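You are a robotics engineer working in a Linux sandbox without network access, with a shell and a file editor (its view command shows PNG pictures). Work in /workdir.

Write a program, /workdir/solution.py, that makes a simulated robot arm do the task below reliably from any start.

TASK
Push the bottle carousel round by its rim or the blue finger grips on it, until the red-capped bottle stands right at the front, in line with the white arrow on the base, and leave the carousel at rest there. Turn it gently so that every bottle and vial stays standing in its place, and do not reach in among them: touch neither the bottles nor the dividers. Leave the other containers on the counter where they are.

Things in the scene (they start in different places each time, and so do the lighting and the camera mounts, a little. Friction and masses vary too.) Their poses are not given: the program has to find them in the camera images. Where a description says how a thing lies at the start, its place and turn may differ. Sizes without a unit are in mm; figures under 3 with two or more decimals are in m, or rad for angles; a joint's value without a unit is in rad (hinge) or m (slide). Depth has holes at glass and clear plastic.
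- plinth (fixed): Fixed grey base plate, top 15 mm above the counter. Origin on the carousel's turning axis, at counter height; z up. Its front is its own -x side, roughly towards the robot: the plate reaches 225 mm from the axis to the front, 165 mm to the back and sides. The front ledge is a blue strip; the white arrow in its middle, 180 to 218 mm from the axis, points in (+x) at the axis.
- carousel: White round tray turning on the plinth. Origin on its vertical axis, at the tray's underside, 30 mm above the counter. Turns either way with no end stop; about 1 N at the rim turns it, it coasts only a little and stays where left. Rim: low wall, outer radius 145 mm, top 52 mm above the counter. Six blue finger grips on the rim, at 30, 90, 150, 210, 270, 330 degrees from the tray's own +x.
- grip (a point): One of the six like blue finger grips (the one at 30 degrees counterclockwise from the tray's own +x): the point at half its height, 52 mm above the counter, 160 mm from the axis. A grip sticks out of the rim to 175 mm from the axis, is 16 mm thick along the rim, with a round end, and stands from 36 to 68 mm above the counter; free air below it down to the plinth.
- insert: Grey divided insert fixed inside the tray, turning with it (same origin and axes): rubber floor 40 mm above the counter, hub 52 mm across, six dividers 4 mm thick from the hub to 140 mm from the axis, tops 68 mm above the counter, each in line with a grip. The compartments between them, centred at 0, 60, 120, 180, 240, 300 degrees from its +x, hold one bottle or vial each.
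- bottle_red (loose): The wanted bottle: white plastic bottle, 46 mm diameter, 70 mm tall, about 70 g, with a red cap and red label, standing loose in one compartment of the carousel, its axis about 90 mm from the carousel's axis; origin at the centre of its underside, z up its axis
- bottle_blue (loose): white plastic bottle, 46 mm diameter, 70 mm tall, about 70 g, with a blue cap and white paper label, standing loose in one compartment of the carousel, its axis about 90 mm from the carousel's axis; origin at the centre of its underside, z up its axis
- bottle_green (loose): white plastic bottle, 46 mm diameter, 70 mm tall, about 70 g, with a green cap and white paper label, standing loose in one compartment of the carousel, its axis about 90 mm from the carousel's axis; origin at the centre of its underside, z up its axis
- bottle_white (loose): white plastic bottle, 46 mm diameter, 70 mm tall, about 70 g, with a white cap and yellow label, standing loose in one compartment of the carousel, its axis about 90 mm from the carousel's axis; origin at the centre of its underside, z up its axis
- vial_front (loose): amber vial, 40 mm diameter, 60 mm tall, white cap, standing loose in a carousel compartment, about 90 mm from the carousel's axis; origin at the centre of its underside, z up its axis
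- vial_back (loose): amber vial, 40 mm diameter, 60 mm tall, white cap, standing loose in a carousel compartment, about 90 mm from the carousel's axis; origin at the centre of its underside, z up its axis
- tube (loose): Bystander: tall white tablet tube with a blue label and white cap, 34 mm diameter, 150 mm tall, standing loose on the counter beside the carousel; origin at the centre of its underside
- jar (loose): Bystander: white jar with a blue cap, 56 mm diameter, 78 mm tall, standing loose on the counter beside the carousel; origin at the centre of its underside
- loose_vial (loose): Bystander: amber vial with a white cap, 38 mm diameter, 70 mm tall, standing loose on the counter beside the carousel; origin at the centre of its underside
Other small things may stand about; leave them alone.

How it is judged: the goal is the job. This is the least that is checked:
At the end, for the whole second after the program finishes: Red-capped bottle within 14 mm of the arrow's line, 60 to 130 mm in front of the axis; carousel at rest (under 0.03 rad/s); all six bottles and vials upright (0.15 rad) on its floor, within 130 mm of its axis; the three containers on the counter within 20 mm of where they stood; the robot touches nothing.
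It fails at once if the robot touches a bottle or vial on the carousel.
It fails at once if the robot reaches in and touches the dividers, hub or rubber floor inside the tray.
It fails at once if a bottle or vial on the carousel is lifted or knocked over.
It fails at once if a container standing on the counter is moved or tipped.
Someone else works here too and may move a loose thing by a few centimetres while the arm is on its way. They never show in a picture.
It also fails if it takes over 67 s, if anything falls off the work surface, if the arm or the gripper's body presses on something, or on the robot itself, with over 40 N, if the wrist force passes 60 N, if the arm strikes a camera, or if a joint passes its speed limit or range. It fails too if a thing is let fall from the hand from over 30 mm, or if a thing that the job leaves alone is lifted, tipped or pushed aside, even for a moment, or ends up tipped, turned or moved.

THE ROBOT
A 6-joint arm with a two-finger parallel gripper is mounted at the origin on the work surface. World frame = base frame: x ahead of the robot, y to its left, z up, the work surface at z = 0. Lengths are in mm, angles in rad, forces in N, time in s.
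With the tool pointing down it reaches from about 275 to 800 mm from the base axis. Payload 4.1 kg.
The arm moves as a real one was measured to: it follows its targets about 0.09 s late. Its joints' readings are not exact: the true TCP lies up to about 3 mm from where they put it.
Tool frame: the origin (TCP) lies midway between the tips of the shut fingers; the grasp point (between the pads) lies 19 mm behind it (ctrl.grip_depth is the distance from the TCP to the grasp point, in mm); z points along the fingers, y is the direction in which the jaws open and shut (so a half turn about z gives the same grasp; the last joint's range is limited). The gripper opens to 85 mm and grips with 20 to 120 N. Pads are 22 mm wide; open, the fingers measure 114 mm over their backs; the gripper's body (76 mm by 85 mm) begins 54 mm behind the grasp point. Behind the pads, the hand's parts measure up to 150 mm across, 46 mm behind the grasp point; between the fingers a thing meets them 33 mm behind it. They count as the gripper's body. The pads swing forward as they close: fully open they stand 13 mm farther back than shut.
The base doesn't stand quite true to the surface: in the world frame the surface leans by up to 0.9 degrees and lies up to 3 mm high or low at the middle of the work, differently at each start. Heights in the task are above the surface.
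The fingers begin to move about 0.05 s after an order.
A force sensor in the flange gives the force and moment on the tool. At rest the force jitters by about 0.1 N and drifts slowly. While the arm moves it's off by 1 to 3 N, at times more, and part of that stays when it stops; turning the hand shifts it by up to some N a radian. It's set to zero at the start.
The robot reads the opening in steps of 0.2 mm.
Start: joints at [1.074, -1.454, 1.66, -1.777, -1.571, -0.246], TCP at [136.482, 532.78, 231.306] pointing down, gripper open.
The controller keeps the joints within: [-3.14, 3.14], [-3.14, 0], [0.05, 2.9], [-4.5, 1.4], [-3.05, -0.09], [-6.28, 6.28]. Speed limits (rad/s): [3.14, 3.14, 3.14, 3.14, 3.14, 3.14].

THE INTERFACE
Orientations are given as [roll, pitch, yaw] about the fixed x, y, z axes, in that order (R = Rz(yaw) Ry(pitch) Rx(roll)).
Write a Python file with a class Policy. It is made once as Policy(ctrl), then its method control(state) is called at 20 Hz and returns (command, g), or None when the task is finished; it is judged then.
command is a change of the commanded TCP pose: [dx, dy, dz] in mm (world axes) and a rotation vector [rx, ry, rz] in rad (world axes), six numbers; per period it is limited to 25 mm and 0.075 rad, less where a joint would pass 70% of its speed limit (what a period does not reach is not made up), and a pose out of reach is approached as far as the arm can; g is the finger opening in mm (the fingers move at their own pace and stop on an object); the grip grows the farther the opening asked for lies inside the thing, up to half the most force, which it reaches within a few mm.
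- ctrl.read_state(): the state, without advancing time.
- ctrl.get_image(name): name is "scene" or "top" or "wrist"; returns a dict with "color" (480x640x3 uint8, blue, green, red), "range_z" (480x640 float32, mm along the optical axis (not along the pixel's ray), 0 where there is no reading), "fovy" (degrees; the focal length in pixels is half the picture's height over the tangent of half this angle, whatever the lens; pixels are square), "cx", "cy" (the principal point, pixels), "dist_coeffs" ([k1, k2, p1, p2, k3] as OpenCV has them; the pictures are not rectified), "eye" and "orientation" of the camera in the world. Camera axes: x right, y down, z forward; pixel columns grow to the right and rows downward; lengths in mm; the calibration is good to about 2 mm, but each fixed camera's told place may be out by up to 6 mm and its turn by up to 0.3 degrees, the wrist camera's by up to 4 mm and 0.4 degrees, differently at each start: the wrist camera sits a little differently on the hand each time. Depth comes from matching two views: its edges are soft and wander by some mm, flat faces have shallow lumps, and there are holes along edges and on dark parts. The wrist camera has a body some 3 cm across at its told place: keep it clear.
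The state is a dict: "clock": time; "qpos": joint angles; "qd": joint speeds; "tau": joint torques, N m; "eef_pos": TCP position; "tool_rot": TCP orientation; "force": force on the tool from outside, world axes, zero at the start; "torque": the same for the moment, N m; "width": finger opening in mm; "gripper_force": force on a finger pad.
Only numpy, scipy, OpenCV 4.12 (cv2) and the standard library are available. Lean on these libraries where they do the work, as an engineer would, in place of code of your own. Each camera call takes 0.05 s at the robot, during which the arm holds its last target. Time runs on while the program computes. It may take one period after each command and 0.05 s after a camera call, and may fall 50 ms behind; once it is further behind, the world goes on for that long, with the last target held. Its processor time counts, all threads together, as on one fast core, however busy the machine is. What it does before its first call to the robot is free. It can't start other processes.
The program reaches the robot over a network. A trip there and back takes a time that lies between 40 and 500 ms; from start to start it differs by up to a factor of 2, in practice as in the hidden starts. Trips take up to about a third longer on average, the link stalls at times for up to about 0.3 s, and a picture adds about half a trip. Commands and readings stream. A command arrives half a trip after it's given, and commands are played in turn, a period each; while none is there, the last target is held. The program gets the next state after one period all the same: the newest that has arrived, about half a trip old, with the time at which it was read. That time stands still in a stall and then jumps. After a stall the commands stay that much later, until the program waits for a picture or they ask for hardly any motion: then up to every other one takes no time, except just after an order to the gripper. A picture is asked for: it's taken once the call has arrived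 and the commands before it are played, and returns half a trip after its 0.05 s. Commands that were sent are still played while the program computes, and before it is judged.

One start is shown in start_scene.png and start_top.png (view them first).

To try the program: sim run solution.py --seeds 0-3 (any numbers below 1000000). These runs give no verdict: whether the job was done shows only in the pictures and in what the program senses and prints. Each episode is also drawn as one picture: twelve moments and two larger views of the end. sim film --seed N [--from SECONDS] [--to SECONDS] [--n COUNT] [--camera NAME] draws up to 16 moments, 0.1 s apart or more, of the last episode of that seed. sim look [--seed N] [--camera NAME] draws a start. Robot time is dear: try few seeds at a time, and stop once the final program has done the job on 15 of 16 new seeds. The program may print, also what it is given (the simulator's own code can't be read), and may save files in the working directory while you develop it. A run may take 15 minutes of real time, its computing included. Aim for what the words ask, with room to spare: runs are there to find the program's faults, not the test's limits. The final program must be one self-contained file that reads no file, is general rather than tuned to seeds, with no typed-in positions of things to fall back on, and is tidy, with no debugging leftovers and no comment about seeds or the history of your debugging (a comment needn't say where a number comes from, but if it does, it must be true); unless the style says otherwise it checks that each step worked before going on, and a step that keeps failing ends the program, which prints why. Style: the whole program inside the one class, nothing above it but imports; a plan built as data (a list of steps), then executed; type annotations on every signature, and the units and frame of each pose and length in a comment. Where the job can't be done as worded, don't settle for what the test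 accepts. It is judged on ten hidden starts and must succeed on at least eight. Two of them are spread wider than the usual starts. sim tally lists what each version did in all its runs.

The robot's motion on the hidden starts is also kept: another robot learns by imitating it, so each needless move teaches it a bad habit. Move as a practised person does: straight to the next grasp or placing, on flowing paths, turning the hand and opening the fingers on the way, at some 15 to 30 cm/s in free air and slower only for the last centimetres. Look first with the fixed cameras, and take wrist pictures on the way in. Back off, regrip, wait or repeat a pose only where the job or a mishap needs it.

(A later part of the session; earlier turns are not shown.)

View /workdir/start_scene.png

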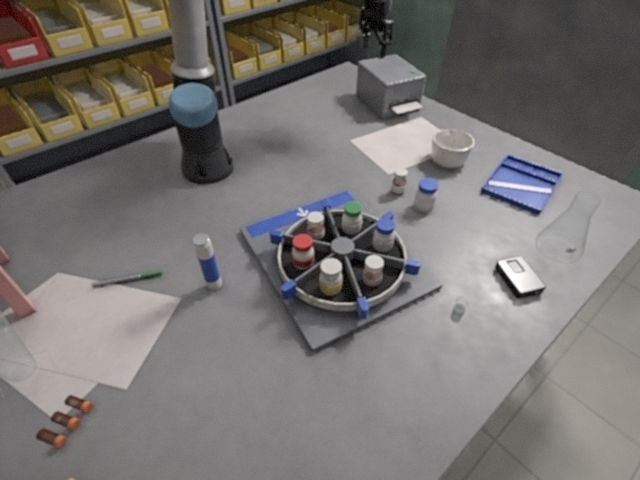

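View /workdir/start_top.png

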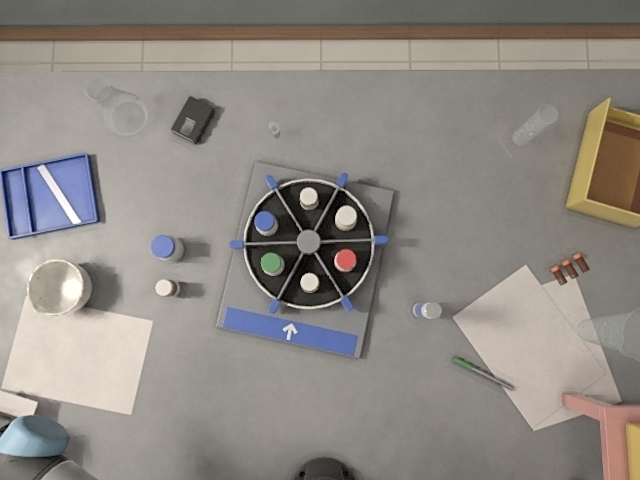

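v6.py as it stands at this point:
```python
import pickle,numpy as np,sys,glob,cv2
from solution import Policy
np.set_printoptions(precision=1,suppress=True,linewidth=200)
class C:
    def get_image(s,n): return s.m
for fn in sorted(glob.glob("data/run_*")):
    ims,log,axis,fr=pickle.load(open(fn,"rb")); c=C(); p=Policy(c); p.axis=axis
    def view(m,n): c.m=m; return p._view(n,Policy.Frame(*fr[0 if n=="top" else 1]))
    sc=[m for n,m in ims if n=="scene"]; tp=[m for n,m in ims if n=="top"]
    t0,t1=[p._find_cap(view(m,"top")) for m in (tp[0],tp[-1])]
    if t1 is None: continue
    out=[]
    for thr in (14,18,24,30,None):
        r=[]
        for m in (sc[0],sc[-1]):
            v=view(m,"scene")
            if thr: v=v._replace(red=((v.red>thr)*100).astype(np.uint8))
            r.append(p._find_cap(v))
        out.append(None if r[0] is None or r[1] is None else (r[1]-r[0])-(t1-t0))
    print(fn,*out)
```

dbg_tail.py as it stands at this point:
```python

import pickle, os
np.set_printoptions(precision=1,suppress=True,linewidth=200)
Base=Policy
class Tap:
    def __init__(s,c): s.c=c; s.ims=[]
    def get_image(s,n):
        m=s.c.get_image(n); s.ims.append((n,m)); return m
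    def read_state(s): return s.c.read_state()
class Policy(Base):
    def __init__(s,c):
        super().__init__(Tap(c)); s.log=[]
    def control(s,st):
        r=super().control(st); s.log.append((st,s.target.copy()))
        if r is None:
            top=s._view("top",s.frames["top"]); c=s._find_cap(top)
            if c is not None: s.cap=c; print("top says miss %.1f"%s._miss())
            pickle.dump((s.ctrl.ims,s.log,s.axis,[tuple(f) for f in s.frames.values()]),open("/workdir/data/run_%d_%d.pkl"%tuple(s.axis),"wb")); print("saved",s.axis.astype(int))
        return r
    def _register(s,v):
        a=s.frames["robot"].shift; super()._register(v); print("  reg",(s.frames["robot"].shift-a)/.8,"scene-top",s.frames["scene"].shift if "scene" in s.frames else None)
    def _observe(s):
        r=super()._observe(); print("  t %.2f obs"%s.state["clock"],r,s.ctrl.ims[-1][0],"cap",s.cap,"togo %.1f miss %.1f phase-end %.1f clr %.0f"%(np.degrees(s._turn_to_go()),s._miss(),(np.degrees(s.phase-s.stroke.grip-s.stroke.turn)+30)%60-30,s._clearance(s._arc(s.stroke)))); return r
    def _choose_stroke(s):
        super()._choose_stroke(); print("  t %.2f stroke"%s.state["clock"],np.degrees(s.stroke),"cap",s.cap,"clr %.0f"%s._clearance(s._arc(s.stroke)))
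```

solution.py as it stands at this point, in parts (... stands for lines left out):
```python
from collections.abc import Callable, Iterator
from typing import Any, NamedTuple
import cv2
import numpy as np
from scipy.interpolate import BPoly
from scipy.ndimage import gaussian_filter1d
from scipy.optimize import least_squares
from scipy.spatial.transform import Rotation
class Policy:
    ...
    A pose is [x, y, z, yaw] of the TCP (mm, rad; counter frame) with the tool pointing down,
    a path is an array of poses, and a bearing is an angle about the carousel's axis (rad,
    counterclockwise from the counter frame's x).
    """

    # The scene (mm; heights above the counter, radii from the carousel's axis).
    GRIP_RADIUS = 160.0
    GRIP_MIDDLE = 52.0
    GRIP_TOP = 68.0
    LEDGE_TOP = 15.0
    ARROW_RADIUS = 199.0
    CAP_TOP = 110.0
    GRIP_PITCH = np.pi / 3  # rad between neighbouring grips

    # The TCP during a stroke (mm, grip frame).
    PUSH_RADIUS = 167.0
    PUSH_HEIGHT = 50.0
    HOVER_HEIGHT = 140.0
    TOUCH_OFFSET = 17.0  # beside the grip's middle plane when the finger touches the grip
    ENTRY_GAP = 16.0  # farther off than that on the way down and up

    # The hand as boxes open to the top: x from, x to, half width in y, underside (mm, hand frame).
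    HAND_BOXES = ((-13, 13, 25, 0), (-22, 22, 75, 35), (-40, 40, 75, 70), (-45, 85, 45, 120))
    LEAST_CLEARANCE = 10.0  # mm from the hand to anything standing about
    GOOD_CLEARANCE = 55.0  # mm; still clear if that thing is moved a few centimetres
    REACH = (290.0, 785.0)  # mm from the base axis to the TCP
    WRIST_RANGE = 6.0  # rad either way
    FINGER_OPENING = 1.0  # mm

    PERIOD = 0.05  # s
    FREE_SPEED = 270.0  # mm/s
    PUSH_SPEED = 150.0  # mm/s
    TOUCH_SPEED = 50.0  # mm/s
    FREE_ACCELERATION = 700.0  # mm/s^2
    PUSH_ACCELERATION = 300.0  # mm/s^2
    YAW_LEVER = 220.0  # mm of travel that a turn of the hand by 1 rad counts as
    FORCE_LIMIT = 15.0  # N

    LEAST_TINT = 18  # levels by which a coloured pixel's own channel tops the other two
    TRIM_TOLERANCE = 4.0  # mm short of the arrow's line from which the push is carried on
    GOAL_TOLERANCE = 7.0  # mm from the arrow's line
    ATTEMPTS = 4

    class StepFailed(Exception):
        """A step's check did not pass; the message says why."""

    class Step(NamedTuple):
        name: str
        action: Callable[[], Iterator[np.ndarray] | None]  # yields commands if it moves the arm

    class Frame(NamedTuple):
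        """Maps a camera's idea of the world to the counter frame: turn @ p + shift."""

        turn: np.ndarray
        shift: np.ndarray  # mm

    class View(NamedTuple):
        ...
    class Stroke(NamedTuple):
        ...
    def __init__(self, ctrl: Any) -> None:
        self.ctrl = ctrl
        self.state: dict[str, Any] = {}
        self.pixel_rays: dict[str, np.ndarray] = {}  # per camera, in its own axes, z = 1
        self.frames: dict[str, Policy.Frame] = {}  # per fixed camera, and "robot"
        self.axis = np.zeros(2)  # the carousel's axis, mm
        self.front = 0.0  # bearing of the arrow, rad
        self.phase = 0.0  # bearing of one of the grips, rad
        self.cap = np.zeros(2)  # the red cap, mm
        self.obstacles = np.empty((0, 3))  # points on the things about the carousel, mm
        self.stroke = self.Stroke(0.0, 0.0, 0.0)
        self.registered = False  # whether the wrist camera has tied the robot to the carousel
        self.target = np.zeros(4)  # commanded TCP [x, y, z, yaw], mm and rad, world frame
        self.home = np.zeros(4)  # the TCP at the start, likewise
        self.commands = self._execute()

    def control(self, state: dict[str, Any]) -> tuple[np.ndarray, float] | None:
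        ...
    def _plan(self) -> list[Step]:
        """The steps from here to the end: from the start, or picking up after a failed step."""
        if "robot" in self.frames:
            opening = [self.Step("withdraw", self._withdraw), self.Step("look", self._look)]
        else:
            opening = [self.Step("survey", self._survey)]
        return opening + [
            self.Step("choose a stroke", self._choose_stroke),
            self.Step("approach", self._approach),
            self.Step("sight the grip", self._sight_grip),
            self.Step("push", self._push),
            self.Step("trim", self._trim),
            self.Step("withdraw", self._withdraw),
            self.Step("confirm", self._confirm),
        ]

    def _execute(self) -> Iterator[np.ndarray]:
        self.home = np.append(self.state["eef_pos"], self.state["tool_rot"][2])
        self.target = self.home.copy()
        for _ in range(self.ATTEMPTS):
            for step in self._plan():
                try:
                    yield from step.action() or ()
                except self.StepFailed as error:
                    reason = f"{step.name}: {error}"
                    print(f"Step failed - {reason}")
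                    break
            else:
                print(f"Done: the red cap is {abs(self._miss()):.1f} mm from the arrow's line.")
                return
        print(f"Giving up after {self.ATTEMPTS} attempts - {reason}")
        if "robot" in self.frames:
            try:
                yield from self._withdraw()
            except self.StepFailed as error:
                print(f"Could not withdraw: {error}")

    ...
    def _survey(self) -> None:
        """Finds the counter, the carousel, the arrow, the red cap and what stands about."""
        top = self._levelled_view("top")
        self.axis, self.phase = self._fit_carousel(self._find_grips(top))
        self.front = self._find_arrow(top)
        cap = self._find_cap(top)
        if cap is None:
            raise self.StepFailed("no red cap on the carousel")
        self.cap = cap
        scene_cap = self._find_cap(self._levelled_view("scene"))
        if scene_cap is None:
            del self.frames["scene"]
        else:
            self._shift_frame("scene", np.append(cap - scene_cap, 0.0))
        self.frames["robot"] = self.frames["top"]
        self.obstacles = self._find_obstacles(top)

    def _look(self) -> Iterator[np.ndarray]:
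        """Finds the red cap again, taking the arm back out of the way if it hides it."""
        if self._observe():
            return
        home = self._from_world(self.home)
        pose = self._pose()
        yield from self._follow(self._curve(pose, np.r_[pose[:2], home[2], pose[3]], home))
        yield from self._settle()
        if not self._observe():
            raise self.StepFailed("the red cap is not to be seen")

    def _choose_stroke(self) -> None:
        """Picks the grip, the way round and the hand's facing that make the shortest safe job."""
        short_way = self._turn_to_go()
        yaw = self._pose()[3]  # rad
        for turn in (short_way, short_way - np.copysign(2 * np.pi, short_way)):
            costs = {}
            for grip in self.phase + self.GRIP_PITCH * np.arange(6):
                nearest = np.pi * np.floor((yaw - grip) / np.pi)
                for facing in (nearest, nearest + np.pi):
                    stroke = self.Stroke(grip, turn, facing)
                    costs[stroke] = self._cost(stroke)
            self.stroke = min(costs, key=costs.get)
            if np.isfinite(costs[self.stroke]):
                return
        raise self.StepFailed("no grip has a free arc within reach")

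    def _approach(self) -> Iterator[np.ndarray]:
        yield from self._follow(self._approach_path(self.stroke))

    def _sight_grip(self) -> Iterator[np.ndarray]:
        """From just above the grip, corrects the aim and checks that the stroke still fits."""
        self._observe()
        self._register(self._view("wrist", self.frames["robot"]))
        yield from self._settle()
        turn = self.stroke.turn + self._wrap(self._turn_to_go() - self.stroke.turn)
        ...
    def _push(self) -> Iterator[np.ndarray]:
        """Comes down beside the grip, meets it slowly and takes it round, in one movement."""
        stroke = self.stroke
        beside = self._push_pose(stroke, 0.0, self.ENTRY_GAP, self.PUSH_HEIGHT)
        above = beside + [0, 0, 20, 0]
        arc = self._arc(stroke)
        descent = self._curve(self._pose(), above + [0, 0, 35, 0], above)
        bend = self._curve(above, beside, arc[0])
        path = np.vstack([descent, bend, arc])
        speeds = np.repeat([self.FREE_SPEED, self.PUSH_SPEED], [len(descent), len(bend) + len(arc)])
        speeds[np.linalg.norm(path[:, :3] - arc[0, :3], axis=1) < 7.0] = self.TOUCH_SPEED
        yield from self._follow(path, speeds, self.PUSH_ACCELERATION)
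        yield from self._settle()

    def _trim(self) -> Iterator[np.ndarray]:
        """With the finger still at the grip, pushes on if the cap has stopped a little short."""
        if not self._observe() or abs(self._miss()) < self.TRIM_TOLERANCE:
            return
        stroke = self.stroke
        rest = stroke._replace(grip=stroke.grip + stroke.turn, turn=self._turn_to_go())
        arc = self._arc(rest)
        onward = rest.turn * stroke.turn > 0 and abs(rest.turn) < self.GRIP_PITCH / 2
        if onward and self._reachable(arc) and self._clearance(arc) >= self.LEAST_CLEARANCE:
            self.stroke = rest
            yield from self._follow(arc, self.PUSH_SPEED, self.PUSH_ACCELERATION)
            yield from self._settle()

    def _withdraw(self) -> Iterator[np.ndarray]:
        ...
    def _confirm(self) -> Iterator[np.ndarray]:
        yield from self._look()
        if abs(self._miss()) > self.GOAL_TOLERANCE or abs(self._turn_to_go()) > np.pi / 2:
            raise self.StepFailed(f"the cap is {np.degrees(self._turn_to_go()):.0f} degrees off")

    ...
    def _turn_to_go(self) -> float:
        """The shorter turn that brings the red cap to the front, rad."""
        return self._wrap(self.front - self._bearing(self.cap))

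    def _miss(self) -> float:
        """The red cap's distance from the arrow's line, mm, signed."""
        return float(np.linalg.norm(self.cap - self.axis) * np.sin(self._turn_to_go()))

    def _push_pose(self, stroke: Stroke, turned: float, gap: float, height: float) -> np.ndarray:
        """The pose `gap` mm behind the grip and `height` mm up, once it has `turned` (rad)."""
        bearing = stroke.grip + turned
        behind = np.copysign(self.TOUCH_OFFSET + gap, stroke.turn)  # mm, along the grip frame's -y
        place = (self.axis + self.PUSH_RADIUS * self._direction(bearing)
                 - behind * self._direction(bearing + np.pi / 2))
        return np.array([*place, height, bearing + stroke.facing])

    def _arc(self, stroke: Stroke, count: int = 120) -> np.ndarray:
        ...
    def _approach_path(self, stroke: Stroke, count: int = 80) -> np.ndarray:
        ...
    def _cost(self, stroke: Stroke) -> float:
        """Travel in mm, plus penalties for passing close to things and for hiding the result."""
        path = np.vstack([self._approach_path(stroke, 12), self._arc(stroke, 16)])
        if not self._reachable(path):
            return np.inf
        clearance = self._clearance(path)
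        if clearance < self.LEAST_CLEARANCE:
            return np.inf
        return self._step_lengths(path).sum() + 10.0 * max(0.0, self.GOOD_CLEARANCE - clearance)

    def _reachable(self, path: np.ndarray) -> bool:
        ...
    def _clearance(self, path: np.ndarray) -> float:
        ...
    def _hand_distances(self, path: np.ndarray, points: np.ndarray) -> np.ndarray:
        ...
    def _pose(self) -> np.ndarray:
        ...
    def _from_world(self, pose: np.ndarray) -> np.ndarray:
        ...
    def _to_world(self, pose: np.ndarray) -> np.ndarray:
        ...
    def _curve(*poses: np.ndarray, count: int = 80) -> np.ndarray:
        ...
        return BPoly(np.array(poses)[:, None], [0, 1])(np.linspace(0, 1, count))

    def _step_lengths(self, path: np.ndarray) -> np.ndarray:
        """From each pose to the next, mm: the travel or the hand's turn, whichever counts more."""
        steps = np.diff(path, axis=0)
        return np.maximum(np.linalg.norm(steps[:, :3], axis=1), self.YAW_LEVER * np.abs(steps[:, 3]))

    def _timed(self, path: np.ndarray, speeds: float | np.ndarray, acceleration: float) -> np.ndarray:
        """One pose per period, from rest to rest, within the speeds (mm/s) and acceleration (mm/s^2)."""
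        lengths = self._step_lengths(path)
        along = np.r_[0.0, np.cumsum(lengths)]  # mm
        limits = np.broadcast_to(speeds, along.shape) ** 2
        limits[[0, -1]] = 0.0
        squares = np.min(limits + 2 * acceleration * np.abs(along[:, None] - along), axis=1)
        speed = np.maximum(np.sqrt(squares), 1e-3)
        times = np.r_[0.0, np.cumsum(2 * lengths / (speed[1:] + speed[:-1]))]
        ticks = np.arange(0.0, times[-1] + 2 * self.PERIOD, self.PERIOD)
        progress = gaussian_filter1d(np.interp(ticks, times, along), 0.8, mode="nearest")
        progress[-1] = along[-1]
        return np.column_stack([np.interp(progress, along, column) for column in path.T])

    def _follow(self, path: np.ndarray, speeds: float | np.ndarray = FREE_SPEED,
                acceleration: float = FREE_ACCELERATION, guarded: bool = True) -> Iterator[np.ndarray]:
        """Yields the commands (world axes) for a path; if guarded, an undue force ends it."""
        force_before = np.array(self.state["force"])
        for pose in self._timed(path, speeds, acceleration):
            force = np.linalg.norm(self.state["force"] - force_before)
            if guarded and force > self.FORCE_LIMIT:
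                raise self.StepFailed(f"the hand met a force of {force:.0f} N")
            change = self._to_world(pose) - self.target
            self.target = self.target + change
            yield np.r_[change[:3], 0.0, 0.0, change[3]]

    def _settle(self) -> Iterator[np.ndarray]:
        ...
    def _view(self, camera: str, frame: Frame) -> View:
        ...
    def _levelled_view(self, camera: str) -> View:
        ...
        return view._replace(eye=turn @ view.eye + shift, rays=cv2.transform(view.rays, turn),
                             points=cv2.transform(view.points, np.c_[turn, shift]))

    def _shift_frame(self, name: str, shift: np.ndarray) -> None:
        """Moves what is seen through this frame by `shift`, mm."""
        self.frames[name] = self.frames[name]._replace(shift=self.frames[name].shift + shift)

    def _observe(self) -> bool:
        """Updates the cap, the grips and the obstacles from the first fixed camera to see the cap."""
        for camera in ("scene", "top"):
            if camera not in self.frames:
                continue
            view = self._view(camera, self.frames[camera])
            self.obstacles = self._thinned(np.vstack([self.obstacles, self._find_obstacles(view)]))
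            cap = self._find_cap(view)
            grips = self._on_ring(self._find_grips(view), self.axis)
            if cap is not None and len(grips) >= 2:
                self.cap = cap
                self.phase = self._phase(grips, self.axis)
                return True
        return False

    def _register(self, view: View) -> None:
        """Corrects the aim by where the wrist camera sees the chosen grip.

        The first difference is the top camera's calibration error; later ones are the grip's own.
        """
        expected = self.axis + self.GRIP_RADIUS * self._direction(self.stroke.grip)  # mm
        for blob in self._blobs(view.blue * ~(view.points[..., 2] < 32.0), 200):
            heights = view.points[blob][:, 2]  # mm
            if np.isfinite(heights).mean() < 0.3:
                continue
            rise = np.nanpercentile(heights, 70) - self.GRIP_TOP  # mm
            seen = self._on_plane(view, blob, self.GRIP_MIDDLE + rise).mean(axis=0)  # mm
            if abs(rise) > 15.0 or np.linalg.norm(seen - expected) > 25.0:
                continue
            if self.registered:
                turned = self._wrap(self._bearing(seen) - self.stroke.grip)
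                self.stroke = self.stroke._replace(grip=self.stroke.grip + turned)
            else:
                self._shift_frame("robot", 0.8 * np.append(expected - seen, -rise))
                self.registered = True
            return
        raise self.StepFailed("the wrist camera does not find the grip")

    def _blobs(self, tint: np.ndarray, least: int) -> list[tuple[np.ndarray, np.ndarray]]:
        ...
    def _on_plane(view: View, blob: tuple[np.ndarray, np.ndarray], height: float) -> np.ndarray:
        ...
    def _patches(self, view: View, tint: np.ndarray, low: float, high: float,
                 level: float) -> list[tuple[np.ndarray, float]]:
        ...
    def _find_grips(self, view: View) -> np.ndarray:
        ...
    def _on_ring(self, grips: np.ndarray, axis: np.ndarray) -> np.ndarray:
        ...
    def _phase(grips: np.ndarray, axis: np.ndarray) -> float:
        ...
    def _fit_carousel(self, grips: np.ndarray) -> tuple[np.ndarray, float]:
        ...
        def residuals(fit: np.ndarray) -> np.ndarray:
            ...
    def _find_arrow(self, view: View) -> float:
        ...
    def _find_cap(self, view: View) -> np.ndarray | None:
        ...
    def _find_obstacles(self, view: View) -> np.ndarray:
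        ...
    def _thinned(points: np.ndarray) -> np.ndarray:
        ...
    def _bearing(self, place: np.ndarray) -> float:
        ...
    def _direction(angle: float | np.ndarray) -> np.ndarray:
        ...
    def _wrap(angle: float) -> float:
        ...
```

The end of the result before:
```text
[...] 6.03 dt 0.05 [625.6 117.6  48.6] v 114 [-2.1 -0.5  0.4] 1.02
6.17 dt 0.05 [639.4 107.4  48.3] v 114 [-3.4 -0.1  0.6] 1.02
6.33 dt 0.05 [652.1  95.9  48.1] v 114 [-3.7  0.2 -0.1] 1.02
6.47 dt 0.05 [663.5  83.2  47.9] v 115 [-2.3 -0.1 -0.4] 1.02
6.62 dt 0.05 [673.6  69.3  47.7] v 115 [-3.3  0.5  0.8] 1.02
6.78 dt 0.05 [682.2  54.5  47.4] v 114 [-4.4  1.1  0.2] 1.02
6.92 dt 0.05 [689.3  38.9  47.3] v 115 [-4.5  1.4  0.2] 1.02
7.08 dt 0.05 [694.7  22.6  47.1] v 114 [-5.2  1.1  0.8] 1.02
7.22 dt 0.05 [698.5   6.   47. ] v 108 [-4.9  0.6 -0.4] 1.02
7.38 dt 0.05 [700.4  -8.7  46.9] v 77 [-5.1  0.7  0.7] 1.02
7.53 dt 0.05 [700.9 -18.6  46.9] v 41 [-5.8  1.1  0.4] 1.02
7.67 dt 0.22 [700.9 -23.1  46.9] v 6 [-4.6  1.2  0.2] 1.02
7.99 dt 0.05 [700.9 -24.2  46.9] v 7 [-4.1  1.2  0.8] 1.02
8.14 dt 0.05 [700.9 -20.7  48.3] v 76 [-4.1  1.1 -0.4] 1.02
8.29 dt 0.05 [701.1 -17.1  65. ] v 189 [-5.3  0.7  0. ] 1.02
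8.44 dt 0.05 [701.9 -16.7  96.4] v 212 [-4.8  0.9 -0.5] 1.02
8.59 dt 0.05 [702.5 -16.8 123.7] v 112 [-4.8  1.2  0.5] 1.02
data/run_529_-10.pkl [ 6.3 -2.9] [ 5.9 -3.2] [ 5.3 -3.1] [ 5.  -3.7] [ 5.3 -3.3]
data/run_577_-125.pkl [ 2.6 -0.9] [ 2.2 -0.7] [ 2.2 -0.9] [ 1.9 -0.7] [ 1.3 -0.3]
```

```bash
cd /workdir; cat > ed.py <<'E'
s=open("solution.py").read()
def rep(a,b,n=1):
    global s
    assert s.count(a)==n,(a,s.count(a))
    s=s.replace(a,b)
def between(a,b,new):
    global s
    i=s.index(a); j=s.index(b,i); s=s[:i]+new+s[j:]
def save(): open("solution.py","w").write(s)
E
python3 - <<'E'
from ed import *
rep("PUSH_RADIUS = 167.0","PUSH_RADIUS = 166.0")
rep("PUSH_HEIGHT = 50.0","PUSH_HEIGHT = 51.0")
rep("TOUCH_OFFSET = 17.0","TOUCH_OFFSET = 20.0")
rep("ENTRY_GAP = 16.0  # farther off than that on the way down and up","ENTRY_GAP = 15.0  # farther off than that on the way down")
rep("PUSH_SPEED = 150.0","PUSH_SPEED = 180.0")
between("    FREE_ACCELERATION =","    YAW_LEVER","    ACCELERATION = 600.0  # mm/s^2\n")
rep("FORCE_LIMIT = 15.0  # N","FORCE_LIMIT = 12.0  # N, over the force of the last second or so")
rep(", self.PUSH_ACCELERATION)",")",2)
rep("speeds: float | np.ndarray, acceleration: float)","speeds: float | np.ndarray)")
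rep("within the speeds (mm/s) and acceleration (mm/s^2).","within the speeds (mm/s) given for the path.")
rep("2 * acceleration *","2 * self.ACCELERATION *")
rep("acceleration: float = FREE_ACCELERATION, guarded","guarded")
between("        force_before =","            change = self._to",'''        baseline = np.array(self.state["force"])  # N, world frame; follows the sensor's drift
        for pose in self._timed(path, speeds):
            excess = self.state["force"] - baseline
            if guarded and np.linalg.norm(excess) > self.FORCE_LIMIT:
                raise self.StepFailed(f"the hand met a force of {np.linalg.norm(excess):.0f} N")
            baseline += self.PERIOD * excess
''')
rep('''        self.frames["robot"] = self.frames["top"]
''','''        fixed = self.frames.values()
        self.frames["robot"] = self.Frame(Rotation.from_matrix([f.turn for f in fixed]).mean().as_matrix(),
                                          np.mean([f.shift for f in fixed], axis=0))
''')
rep("plus penalties for passing close to things and for hiding the result.","plus a penalty for passing close to things; infinite if it cannot be done.")
rep('''        action: Callable[[], Iterator[np.ndarray] | None]  # yields commands if it moves the arm
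''','''        action: Callable[[], Iterator[np.ndarray] | None]  # yields commands if it moves the arm
        skip_at_goal: bool = False
''')
for n in ("_choose_stroke","_approach","_sight_grip","_push","_trim"): rep(f"self.{n}),",f"self.{n}, skip_at_goal=True),")
rep('''            for step in self._plan():
''','''            for step in self._plan():
                if step.skip_at_goal and self._at_goal():
                    continue
''')
rep("        if abs(self._miss()) > self.GOAL_TOLERANCE or abs(self._turn_to_go()) > np.pi / 2:","        if not self._at_goal():")
rep("    def _push_pose(",'''    def _at_goal(self) -> bool:
        return abs(self._miss()) < self.GOAL_TOLERANCE and abs(self._turn_to_go()) < np.pi / 2

    def _push_pose(''')
rep("def _observe(self) -> bool:",'def _observe(self, cameras: tuple[str, ...] = ("top", "scene")) -> bool:')
rep('for camera in ("scene", "top"):','for camera in cameras:')
rep("        self._observe()\n",'        self._observe(("scene", "top"))  # the scene camera sees in under the arm\n')
rep("abs(rise) > 15.0 or np.linalg.norm(seen - expected) > 25.0","abs(rise) > 22.0 or np.linalg.norm(seen - expected) > 35.0")
rep("0.8 * np.append","self.WRIST_TRUST * np.append")
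rep("the top camera's calibration error","the fixed cameras' calibration error")
rep("    TRIM_TOLERANCE =","    WRIST_TRUST = 0.85  # the wrist camera's weight against the fixed cameras\n    TRIM_TOLERANCE =")
save()
s=open("dbg_tail.py").read()
s=s.replace("def _observe(s):","def _observe(s,*a):").replace("super()._observe()","super()._observe(*a)").replace("/.8,","/.85,")
s=s.replace('''            top=s._view''','''            c=s._find_cap(s._view("scene",s.frames["scene"]))
            if c is not None: s.cap=c; print("scene says miss %.1f"%s._miss())
            top=s._view''')
open("dbg_tail.py","w").write(s)
E
cat solution.py dbg_tail.py > dbg.py; sim run dbg.py --seeds 2-9
```

```text
seed 2: ran (9.62 s)
  peaks (forces smoothed over 0.04 s; joint_speed as a share of its limit): {'wrist_N': 2.87, 'joint_speed': 0.29}
  printed:
      t 0.00 stroke [110.9 -92.6   0. ] cap [546.9 -15.5] clr 68
      t 2.77 obs True scene cap [547.  -15.7] togo -92.6 miss -98.5 phase-end -27.4 clr 64
      reg [-0.8  8.3 -0.5] scene-top [ 5.  -0.5  2.3]
      t 6.48 obs True top cap [481.5 113.4] togo 1.8 miss 3.1 phase-end -3.2 clr 64
      t 7.64 obs True top cap [481.8 113.4] togo 1.9 miss 3.2 phase-end -3.3 clr 64
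    Done: the red cap is 3.2 mm from the arrow's line.
    scene says miss 1.1
    top says miss 3.3
    saved [573  79]
seed 3: ran (8.89 s)
  peaks (forces smoothed over 0.04 s; joint_speed as a share of its limit): {'wrist_N': 2.47, 'joint_speed': 0.32}
  printed:
      t 0.00 stroke [ 138.2  -39.4 -180. ] cap [497.2 -85. ] clr 74
      t 3.06 obs True scene cap [497.2 -84.9] togo -39.4 miss -56.7 phase-end -21.3 clr 73
      reg [ 2.4 -7.  -1.4] scene-top [-2.4 -2.3 13.7]
      t 5.56 obs True scene cap [474.4 -30. ] togo -0.3 miss -0.4 phase-end -2.0 clr 71
      t 6.85 obs True scene cap [474.3 -30.1] togo -0.4 miss -0.6 phase-end -1.9 clr 71
    Done: the red cap is 0.6 mm from the arrow's line.
    scene says miss -0.6
    saved [562 -23]
seed 4: ran (8.89 s)
  peaks (forces smoothed over 0.04 s; joint_speed as a share of its limit): {'wrist_N': 2.32, 'joint_speed': 0.36}
  printed:
      t 0.00 stroke [ 175.6   68.8 -180. ] cap [584.  206.1] clr 66
      t 2.76 obs True scene cap [585.1 205.5] togo 69.5 miss 84.4 phase-end -7.6 clr 66
      reg [-1.7  0.6  4.6] scene-top [ -2.3   1.7 -13.1]
      t 5.91 obs True top cap [499.1 144.9] togo -0.3 miss -0.5 phase-end -0.1 clr 65
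      t 7.03 obs True top cap [499.2 144.7] togo -0.4 miss -0.6 phase-end 0.2 clr 65
    Done: the red cap is 0.6 mm from the arrow's line.
    scene says miss -1.8
    top says miss -0.6
    saved [588 115]
seed 5: ran (8.9 s)
  peaks (forces smoothed over 0.04 s; joint_speed as a share of its limit): {'wrist_N': 2.09, 'joint_speed': 0.36}
  printed:
      t 0.00 stroke [ 179.1   79.1 -180. ] cap [596.6 251.2] clr 78
      t 2.65 obs True scene cap [596.6 251.5] togo 79.1 miss 87.6 phase-end -18.6 clr 78
      reg [ 2.   1.  -1.8] scene-top [-1.1  7.8 -0.7]
      t 5.99 obs True top cap [507.9 177.7] togo -0.1 miss -0.2 phase-end 0.5 clr 78
      t 7.06 obs True top cap [507.7 177.3] togo -0.4 miss -0.6 phase-end 0.7 clr 78
    Done: the red cap is 0.6 mm from the arrow's line.
    scene says miss 0.0
    top says miss -0.7
    saved [598 162]
seed 6: ran (9.06 s)
  peaks (forces smoothed over 0.04 s; joint_speed as a share of its limit): {'wrist_N': 2.37, 'joint_speed': 0.38}
  printed:
      t 0.00 stroke [ 136.6   67.7 -180. ] cap [492.2   7.2] clr 88
      t 3.09 obs True scene cap [492.7   6.6] togo 67.9 miss 94.5 phase-end -3.8 clr 88
      reg [ 5.  -4.5 -3.8] scene-top [ -7.8   2.3 -10.5]
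      t 6.17 obs True top cap [420.9 -81.1] togo 0.5 miss 0.8 phase-end 0.4 clr 88
      t 7.23 obs True top cap [420.9 -81.5] togo 0.2 miss 0.4 phase-end 0.6 clr 88
    Done: the red cap is 0.4 mm from the arrow's line.
    scene says miss 1.2
    top says miss 0.4
    saved [522 -90]
seed 7: ran (8.67 s)
  peaks (forces smoothed over 0.04 s; joint_speed as a share of its limit): {'wrist_N': 1.97, 'joint_speed': 0.37}
  printed:
      t 0.00 stroke [ 152.3   40.8 -180. ] cap [515.4  58.8] clr 145
      t 2.99 obs True scene cap [515.9  58.6] togo 40.9 miss 59.6 phase-end 17.5 clr 143
      reg [ 5.4 -4.  -3.7] scene-top [-5.   1.1 -1. ]
      t 5.58 obs True top cap [480.5   5.9] togo 0.4 miss 0.6 phase-end 0.3 clr 143
      t 6.72 obs True top cap [480.5   5.6] togo 0.2 miss 0.3 phase-end 0.4 clr 143
    Done: the red cap is 0.3 mm from the arrow's line.
    scene says miss 1.4
    top says miss 0.5
    saved [570 -14]
seed 8: ran (8.79 s, 0.05 s of it while the program computed)
  peaks (forces smoothed over 0.04 s; joint_speed as a share of its limit): {'wrist_N': 1.71, 'joint_speed': 0.38}
  printed:
      t 0.00 stroke [ 157.2   67.6 -180. ] cap [479.4 196.6] clr 84
      t 2.62 obs True scene cap [479.5 196.5] togo 67.6 miss 90.2 phase-end -8.1 clr 84
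      reg [ 8.2 -4.5 -3.6] scene-top [-8.8  3.   3.9]
      t 5.75 obs True top cap [439.3  96.1] togo 0.8 miss 1.3 phase-end -0.4 clr 82
      t 6.89 obs True top cap [438.8  95.9] togo 0.7 miss 1.3 phase-end -0.2 clr 77
    Done: the red cap is 1.3 mm from the arrow's line.
    scene says miss -0.4
    top says miss 1.4
    saved [536 117]
seed 9: ran (9.94 s)
  peaks (forces smoothed over 0.04 s; joint_speed as a share of its limit): {'wrist_N': 2.17, 'joint_speed': 0.38}
  printed:
      t 0.00 stroke [ 121.8  100.9 -180. ] cap [526.  -58.4] clr 69
      t 3.28 obs True scene cap [527.6 -59.2] togo 101.9 miss 94.2 phase-end 19.4 clr 69
      reg [ 8.9 -1.1 -0.2] scene-top [  2.    5.9 -10.9]
      t 7.06 obs True top cap [ 435.  -174.2] togo 1.2 miss 2.0 phase-end -0.3 clr 68
      t 8.12 obs True top cap [ 435.2 -174.9] togo 0.8 miss 1.4 phase-end -0.0 clr 69
    Done: the red cap is 1.4 mm from the arrow's line.
    scene says miss 2.2
    top says miss 1.3
    saved [ 528 -155]
seed 2 drawn, picture: /workdir/pics/film_18_2.png
seed 3 drawn, picture: /workdir/pics/film_18_3.png
seed 4 drawn, picture: /workdir/pics/film_18_4.png
seed 5 drawn, picture: /workdir/pics/film_18_5.png
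seed 6 drawn, picture: /workdir/pics/film_18_6.png
seed 7 drawn, picture: /workdir/pics/film_18_7.png
seed 8 drawn, picture: /workdir/pics/film_18_8.png
seed 9 drawn, picture: /workdir/pics/film_18_9.png
8 run
```

```bash
cd /workdir; cat > v7.py <<'E'
import pickle,numpy as np,sys,glob,cv2
from solution import Policy
from scipy.optimize import least_squares
from scipy.spatial.transform import Rotation as R
np.set_printoptions(precision=1,suppress=True,linewidth=200)
class C:
    def get_image(s,n): return s.m
tiles=[]
for fn in sorted(glob.glob("data/run_*"))[:12]:
    ims,log,axis,fr=pickle.load(open(fn,"rb")); c=C(); p=Policy(c); p.axis=axis
    c.m=[m for n,m in ims if n=="wrist"][0]; v=p._view("wrist",Policy.Frame(*fr[2])); col=c.m["color"].copy()
    bl=p._blobs(v.blue*~(v.points[...,2]<32),200); b=min(bl,key=lambda b:abs(b[1].mean()-320)+abs(b[0].mean()-260))
    h=v.points[b][:,2]; top=np.nanpercentile(h,70)
    s52=p._on_plane(v,b,top-16).mean(0); u=(s52-axis)/np.linalg.norm(s52-axis); t=np.array([-u[1],u[0]])
    m=h>top-4; bt=(b[0][m],b[1][m]); st=p._on_plane(v,bt,top).mean(0)
    q=(p._on_plane(v,b,top)-axis)@u
    # white rim, top edge at 52
    w=(col.min(2)>0.8*np.percentile(col.min(2)[(np.abs(v.points[...,2]-48)<7)],97))&(np.abs(v.points[...,2]-48)<8)
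    wp=p._on_plane(v,np.nonzero(w),top-16); k=np.abs(np.linalg.norm(wp-axis,axis=1)-143)<14
    rr=np.linalg.norm(wp[k]-axis,axis=1); near=np.abs((wp[k]-axis)@t)<60
    col[bt]=(0,255,255); col[tuple(a[k] for a in np.nonzero(w))]=(0,0,255); col[b[0][~m],b[1][~m]]=(255,0,255)
    print(fn,"eye r %.0f top %.1f"%((v.eye[:2]-axis)@u,top),"r52 %.1f rtop %.1f dt %.1f"%((s52-axis)@u,(st-axis)@u,(st-s52)@t),"extent@68",np.percentile(q,[.5,99.5]),"rim r",np.percentile(rr[near],[5,50,95]) if near.any() else None, "tint",v.blue[b].mean().round())
    tiles.append(col[140:400,220:480])
tiles+= [tiles[0]*0]*(-len(tiles)%4)
cv2.imwrite("a.png",cv2.resize(np.vstack([np.hstack(tiles[i:i+4]) for i in range(0,len(tiles),4)]),None,fx=1.6,fy=1.6))
E
python3 v7.py; python3 v6.py
```

View /workdir/a.png

```text
data/run_522_-90.pkl eye r 95 top 68.6 r52 161.0 rtop 155.8 dt -2.0 extent@68 [142.5 172.4] rim r [139.7 141.8 143.9] tint 49.0
data/run_528_-155.pkl eye r 95 top 68.0 r52 160.8 rtop 155.9 dt -2.5 extent@68 [142.3 172.1] rim r [139.6 141.5 143.5] tint 53.0
data/run_529_-10.pkl eye r 246 top 70.3 r52 156.9 rtop 160.9 dt 1.2 extent@68 [145.  183.7] rim r [143.1 146.6 151.5] tint 59.0
data/run_536_117.pkl eye r 92 top 68.5 r52 161.4 rtop 156.5 dt -1.7 extent@68 [142.3 172.5] rim r [139.6 141.6 143.6] tint 46.0
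data/run_562_-23.pkl eye r 93 top 68.2 r52 161.0 rtop 155.7 dt 3.3 extent@68 [141.7 172.4] rim r [139.8 141.3 142.9] tint 36.0
data/run_570_-14.pkl eye r 94 top 68.6 r52 160.9 rtop 155.6 dt -2.0 extent@68 [141.  172.8] rim r [138.2 140.8 143.4] tint 57.0
data/run_573_79.pkl eye r 241 top 68.1 r52 158.8 rtop 163.2 dt 1.9 extent@68 [147.4 185.1] rim r [145.4 148.8 152.2] tint 61.0
data/run_577_-125.pkl eye r 96 top 68.2 r52 161.5 rtop 156.3 dt -2.5 extent@68 [142.4 173.2] rim r [139.5 141.6 144.2] tint 48.0
data/run_588_115.pkl eye r 103 top 67.3 r52 159.8 rtop 155.4 dt -1.6 extent@68 [141.8 171.8] rim r [138.4 140.7 143.2] tint 53.0
data/run_598_162.pkl eye r 102 top 129.8 r52 169.4 rtop 163.1 dt -2.0 extent@68 [157.1 168.9] rim r [129.3 130.5 131.7] tint 40.0
data/run_522_-90.pkl [4.8 0.5] [4.  0.3] [4.2 0.5] [3.8 0.4] [4.3 0.4]
data/run_528_-155.pkl [5.5 2.2] [5.4 2.2] [4.7 2.2] [5. 2.] [3.7 1.7]
data/run_529_-10.pkl [ 6.3 -2.9] [ 5.9 -3.2] [ 5.3 -3.1] [ 5.  -3.7] [ 5.3 -3.3]
data/run_536_117.pkl [ 5.6 -0.9] [ 5.  -0.1] [ 4.6 -0.6] [ 4.2 -0.6] [ 4.3 -0.8]
data/run_570_-14.pkl [1.8 0.2] [1.7 0.2] [1.8 0.6] [ 1.8 -0.1] [1.6 0.6]
data/run_573_79.pkl [ 3. -4.] [ 2.6 -3.6] [ 2.7 -3.5] [ 2.3 -3.2] [ 2.2 -3. ]
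data/run_577_-125.pkl [ 2.6 -0.9] [ 2.2 -0.7] [ 2.2 -0.9] [ 1.9 -0.7] [ 1.3 -0.3]
data/run_588_115.pkl [ 3.1 -2.4] [ 2.9 -2.8] [ 2.5 -2.5] [ 2.2 -2.3] [ 2.8 -2.2]
data/run_598_162.pkl [ 5.4 -1.8] [ 4.7 -1.2] [ 4.1 -1.1] [ 3.8 -0.4] [2.9 0.2]
```

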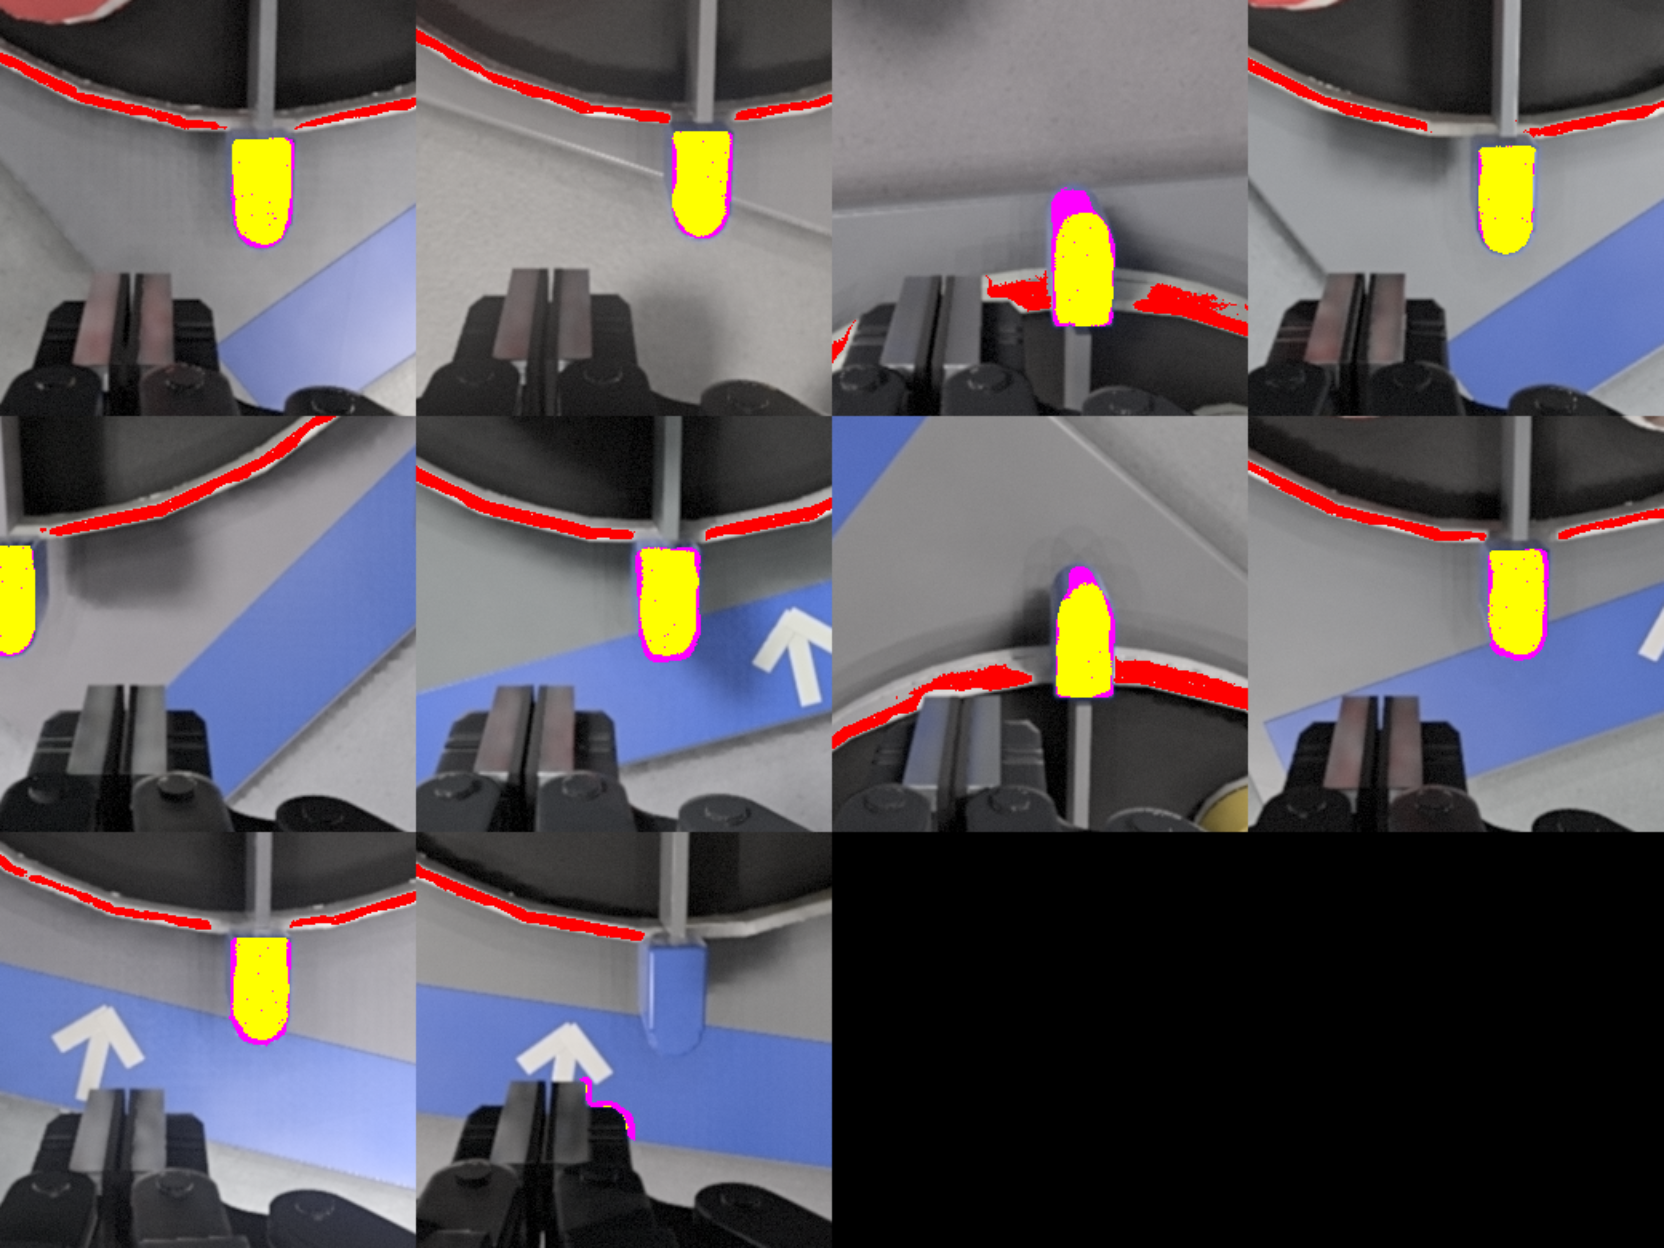

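```bash
cd /workdir; python3 - <<'E'
from ed import *
between("        for blob in self._blobs(view.blue * ~(view.points[..., 2] < 32.0)","            if self.registered:",'''        heights = view.points[..., 2]  # mm
        for rows, columns in self._blobs(view.blue * (np.abs(heights - self.GRIP_TOP) < 25.0), 400):
            top = np.percentile(heights[rows, columns], 70)  # mm
            face = heights[rows, columns] > top - 4.0
            places = self._on_plane(view, (rows[face], columns[face]), top)
            seen = places.mean(axis=0)  # mm
            length = np.ptp(np.linalg.norm(places - self.axis, axis=1))  # mm
            if np.linalg.norm(seen - expected) > 35.0 or abs(length - self.GRIP_LENGTH) > 9.0:
                continue
''')
rep("np.append(expected - seen, -rise))","np.append(expected - seen, self.GRIP_TOP - top))")
rep('''                self._shift_frame("robot", self.WRIST_TRUST * np.append(expected - seen, self.GRIP_TOP - top))
''','''                error = np.append(expected - seen, self.GRIP_TOP - top)  # mm
                self._shift_frame("robot", self.WRIST_TRUST * error)
''')
rep("sees the chosen grip.","sees the top of the chosen grip.")
rep("    GRIP_MIDDLE =","    GRIP_LENGTH = 30.0\n    GRIP_MIDDLE =")
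rep('''        raise self.StepFailed("the wrist camera''','''        self.unseen_grips.append(self.stroke.grip)
        raise self.StepFailed("the wrist camera''')
rep("        self.target = np.zeros(4)","        self.unseen_grips: list[float] = []  # bearings where the wrist camera found none, rad\n        self.target = np.zeros(4)")
rep('''            for grip in self.phase + self.GRIP_PITCH * np.arange(6):
''','''            for grip in grips:
''')
rep('''        yaw = self._pose()[3]  # rad
''','''        yaw = self._pose()[3]  # rad
        grips = [grip for grip in self.phase + self.GRIP_PITCH * np.arange(6)
                 if all(abs(self._wrap(grip - unseen)) > 0.2 for unseen in self.unseen_grips)]
''')
rep("TRIM_TOLERANCE = 4.0","TRIM_TOLERANCE = 5.0")
save()
E
cat > v8.py <<'E'
import pickle,numpy as np,glob
from solution import Policy
from scipy.spatial import cKDTree
np.set_printoptions(precision=1,suppress=True,linewidth=200)
class C:
    def get_image(s,n): return s.m
for fn in sorted(glob.glob("data/run_*")):
    ims,log,axis,fr=pickle.load(open(fn,"rb")); c=C(); p=Policy(c); p.axis=axis; p.frames["robot"]=Policy.Frame(*fr[2])
    sc=[m for n,m in ims if n=="scene"]; o=[]
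    for m,t in((sc[0],log[0][1]),(sc[-1],log[-1][1])):
        c.m=m; p.target=t; o.append(p._find_obstacles(p._view("scene",Policy.Frame(*fr[1]))))
    d=cKDTree(o[0][:,:2]).query(o[1][:,:2])[0]; print(fn,"new obstacle pts >12mm from old:",(d>12).sum(),"of",len(d),o[1][d>12][:3].tolist() and o[1][d>12].mean(0))
E
python3 v8.py
cat > plan_test.py <<'E'
import numpy as np
from solution import Policy
rng=np.random.default_rng(0); bad=0; long=0; ends=[]; cl=[]
for i in range(600):
    p=Policy(None); p.frames["robot"]=Policy.Frame(np.eye(3),np.zeros(3)); p.target=np.array([136.5,532.8,231.3,1.32])
    p.axis=np.array([rng.uniform(460,660),rng.uniform(-230,230)]); p.front=np.pi+rng.uniform(-.6,.6); p.phase=rng.uniform(0,1)
    t=rng.uniform(.5,np.pi)*rng.choice([-1,1]); p.cap=p.axis+90*p._direction(p.front-t)
    ob=[]
    for a,r,h in((1.3,17,150),(-1.5,28,78),(-1.1,19,70)):
        c=p.axis+rng.uniform(250,330)*p._direction(p.front+a+rng.uniform(-.3,.3)); ob+=[[*(c+r*p._direction(b)),h] for b in np.arange(0,6.28,.5)]
    p.obstacles=np.array(ob)
    try: p._choose_stroke()
    except Exception as e: bad+=1; print("none",p.axis.round(),round(np.degrees(t))); continue
    if abs(p.stroke.turn)>np.pi: long+=1; print("long",p.axis.round(),round(np.degrees(t)))
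    ends.append(np.degrees(p._wrap(p.stroke.grip+p.stroke.turn))); cl.append(p._clearance(p._arc(p.stroke)))
print(bad,long,np.histogram(ends,np.arange(-180,181,30))[0],np.percentile(cl,[0,5,50]))
E
python3 plan_test.py
```

```text
data/run_522_-90.pkl new obstacle pts >12mm from old: 0 of 62 []
data/run_528_-155.pkl new obstacle pts >12mm from old: 0 of 68 []
data/run_529_-10.pkl new obstacle pts >12mm from old: 0 of 57 []
data/run_536_117.pkl new obstacle pts >12mm from old: 0 of 81 []
data/run_562_-23.pkl new obstacle pts >12mm from old: 0 of 45 []
data/run_570_-14.pkl new obstacle pts >12mm from old: 0 of 73 []
data/run_573_79.pkl new obstacle pts >12mm from old: 0 of 21 []
data/run_577_-125.pkl new obstacle pts >12mm from old: 0 of 63 []
data/run_588_115.pkl new obstacle pts >12mm from old: 0 of 58 []
data/run_598_162.pkl new obstacle pts >12mm from old: 0 of 52 []
0 0 [51 77 65 80 79 49 38 43 49 30 16 23] [13.83461851 28.72329673 58.82015237]
```

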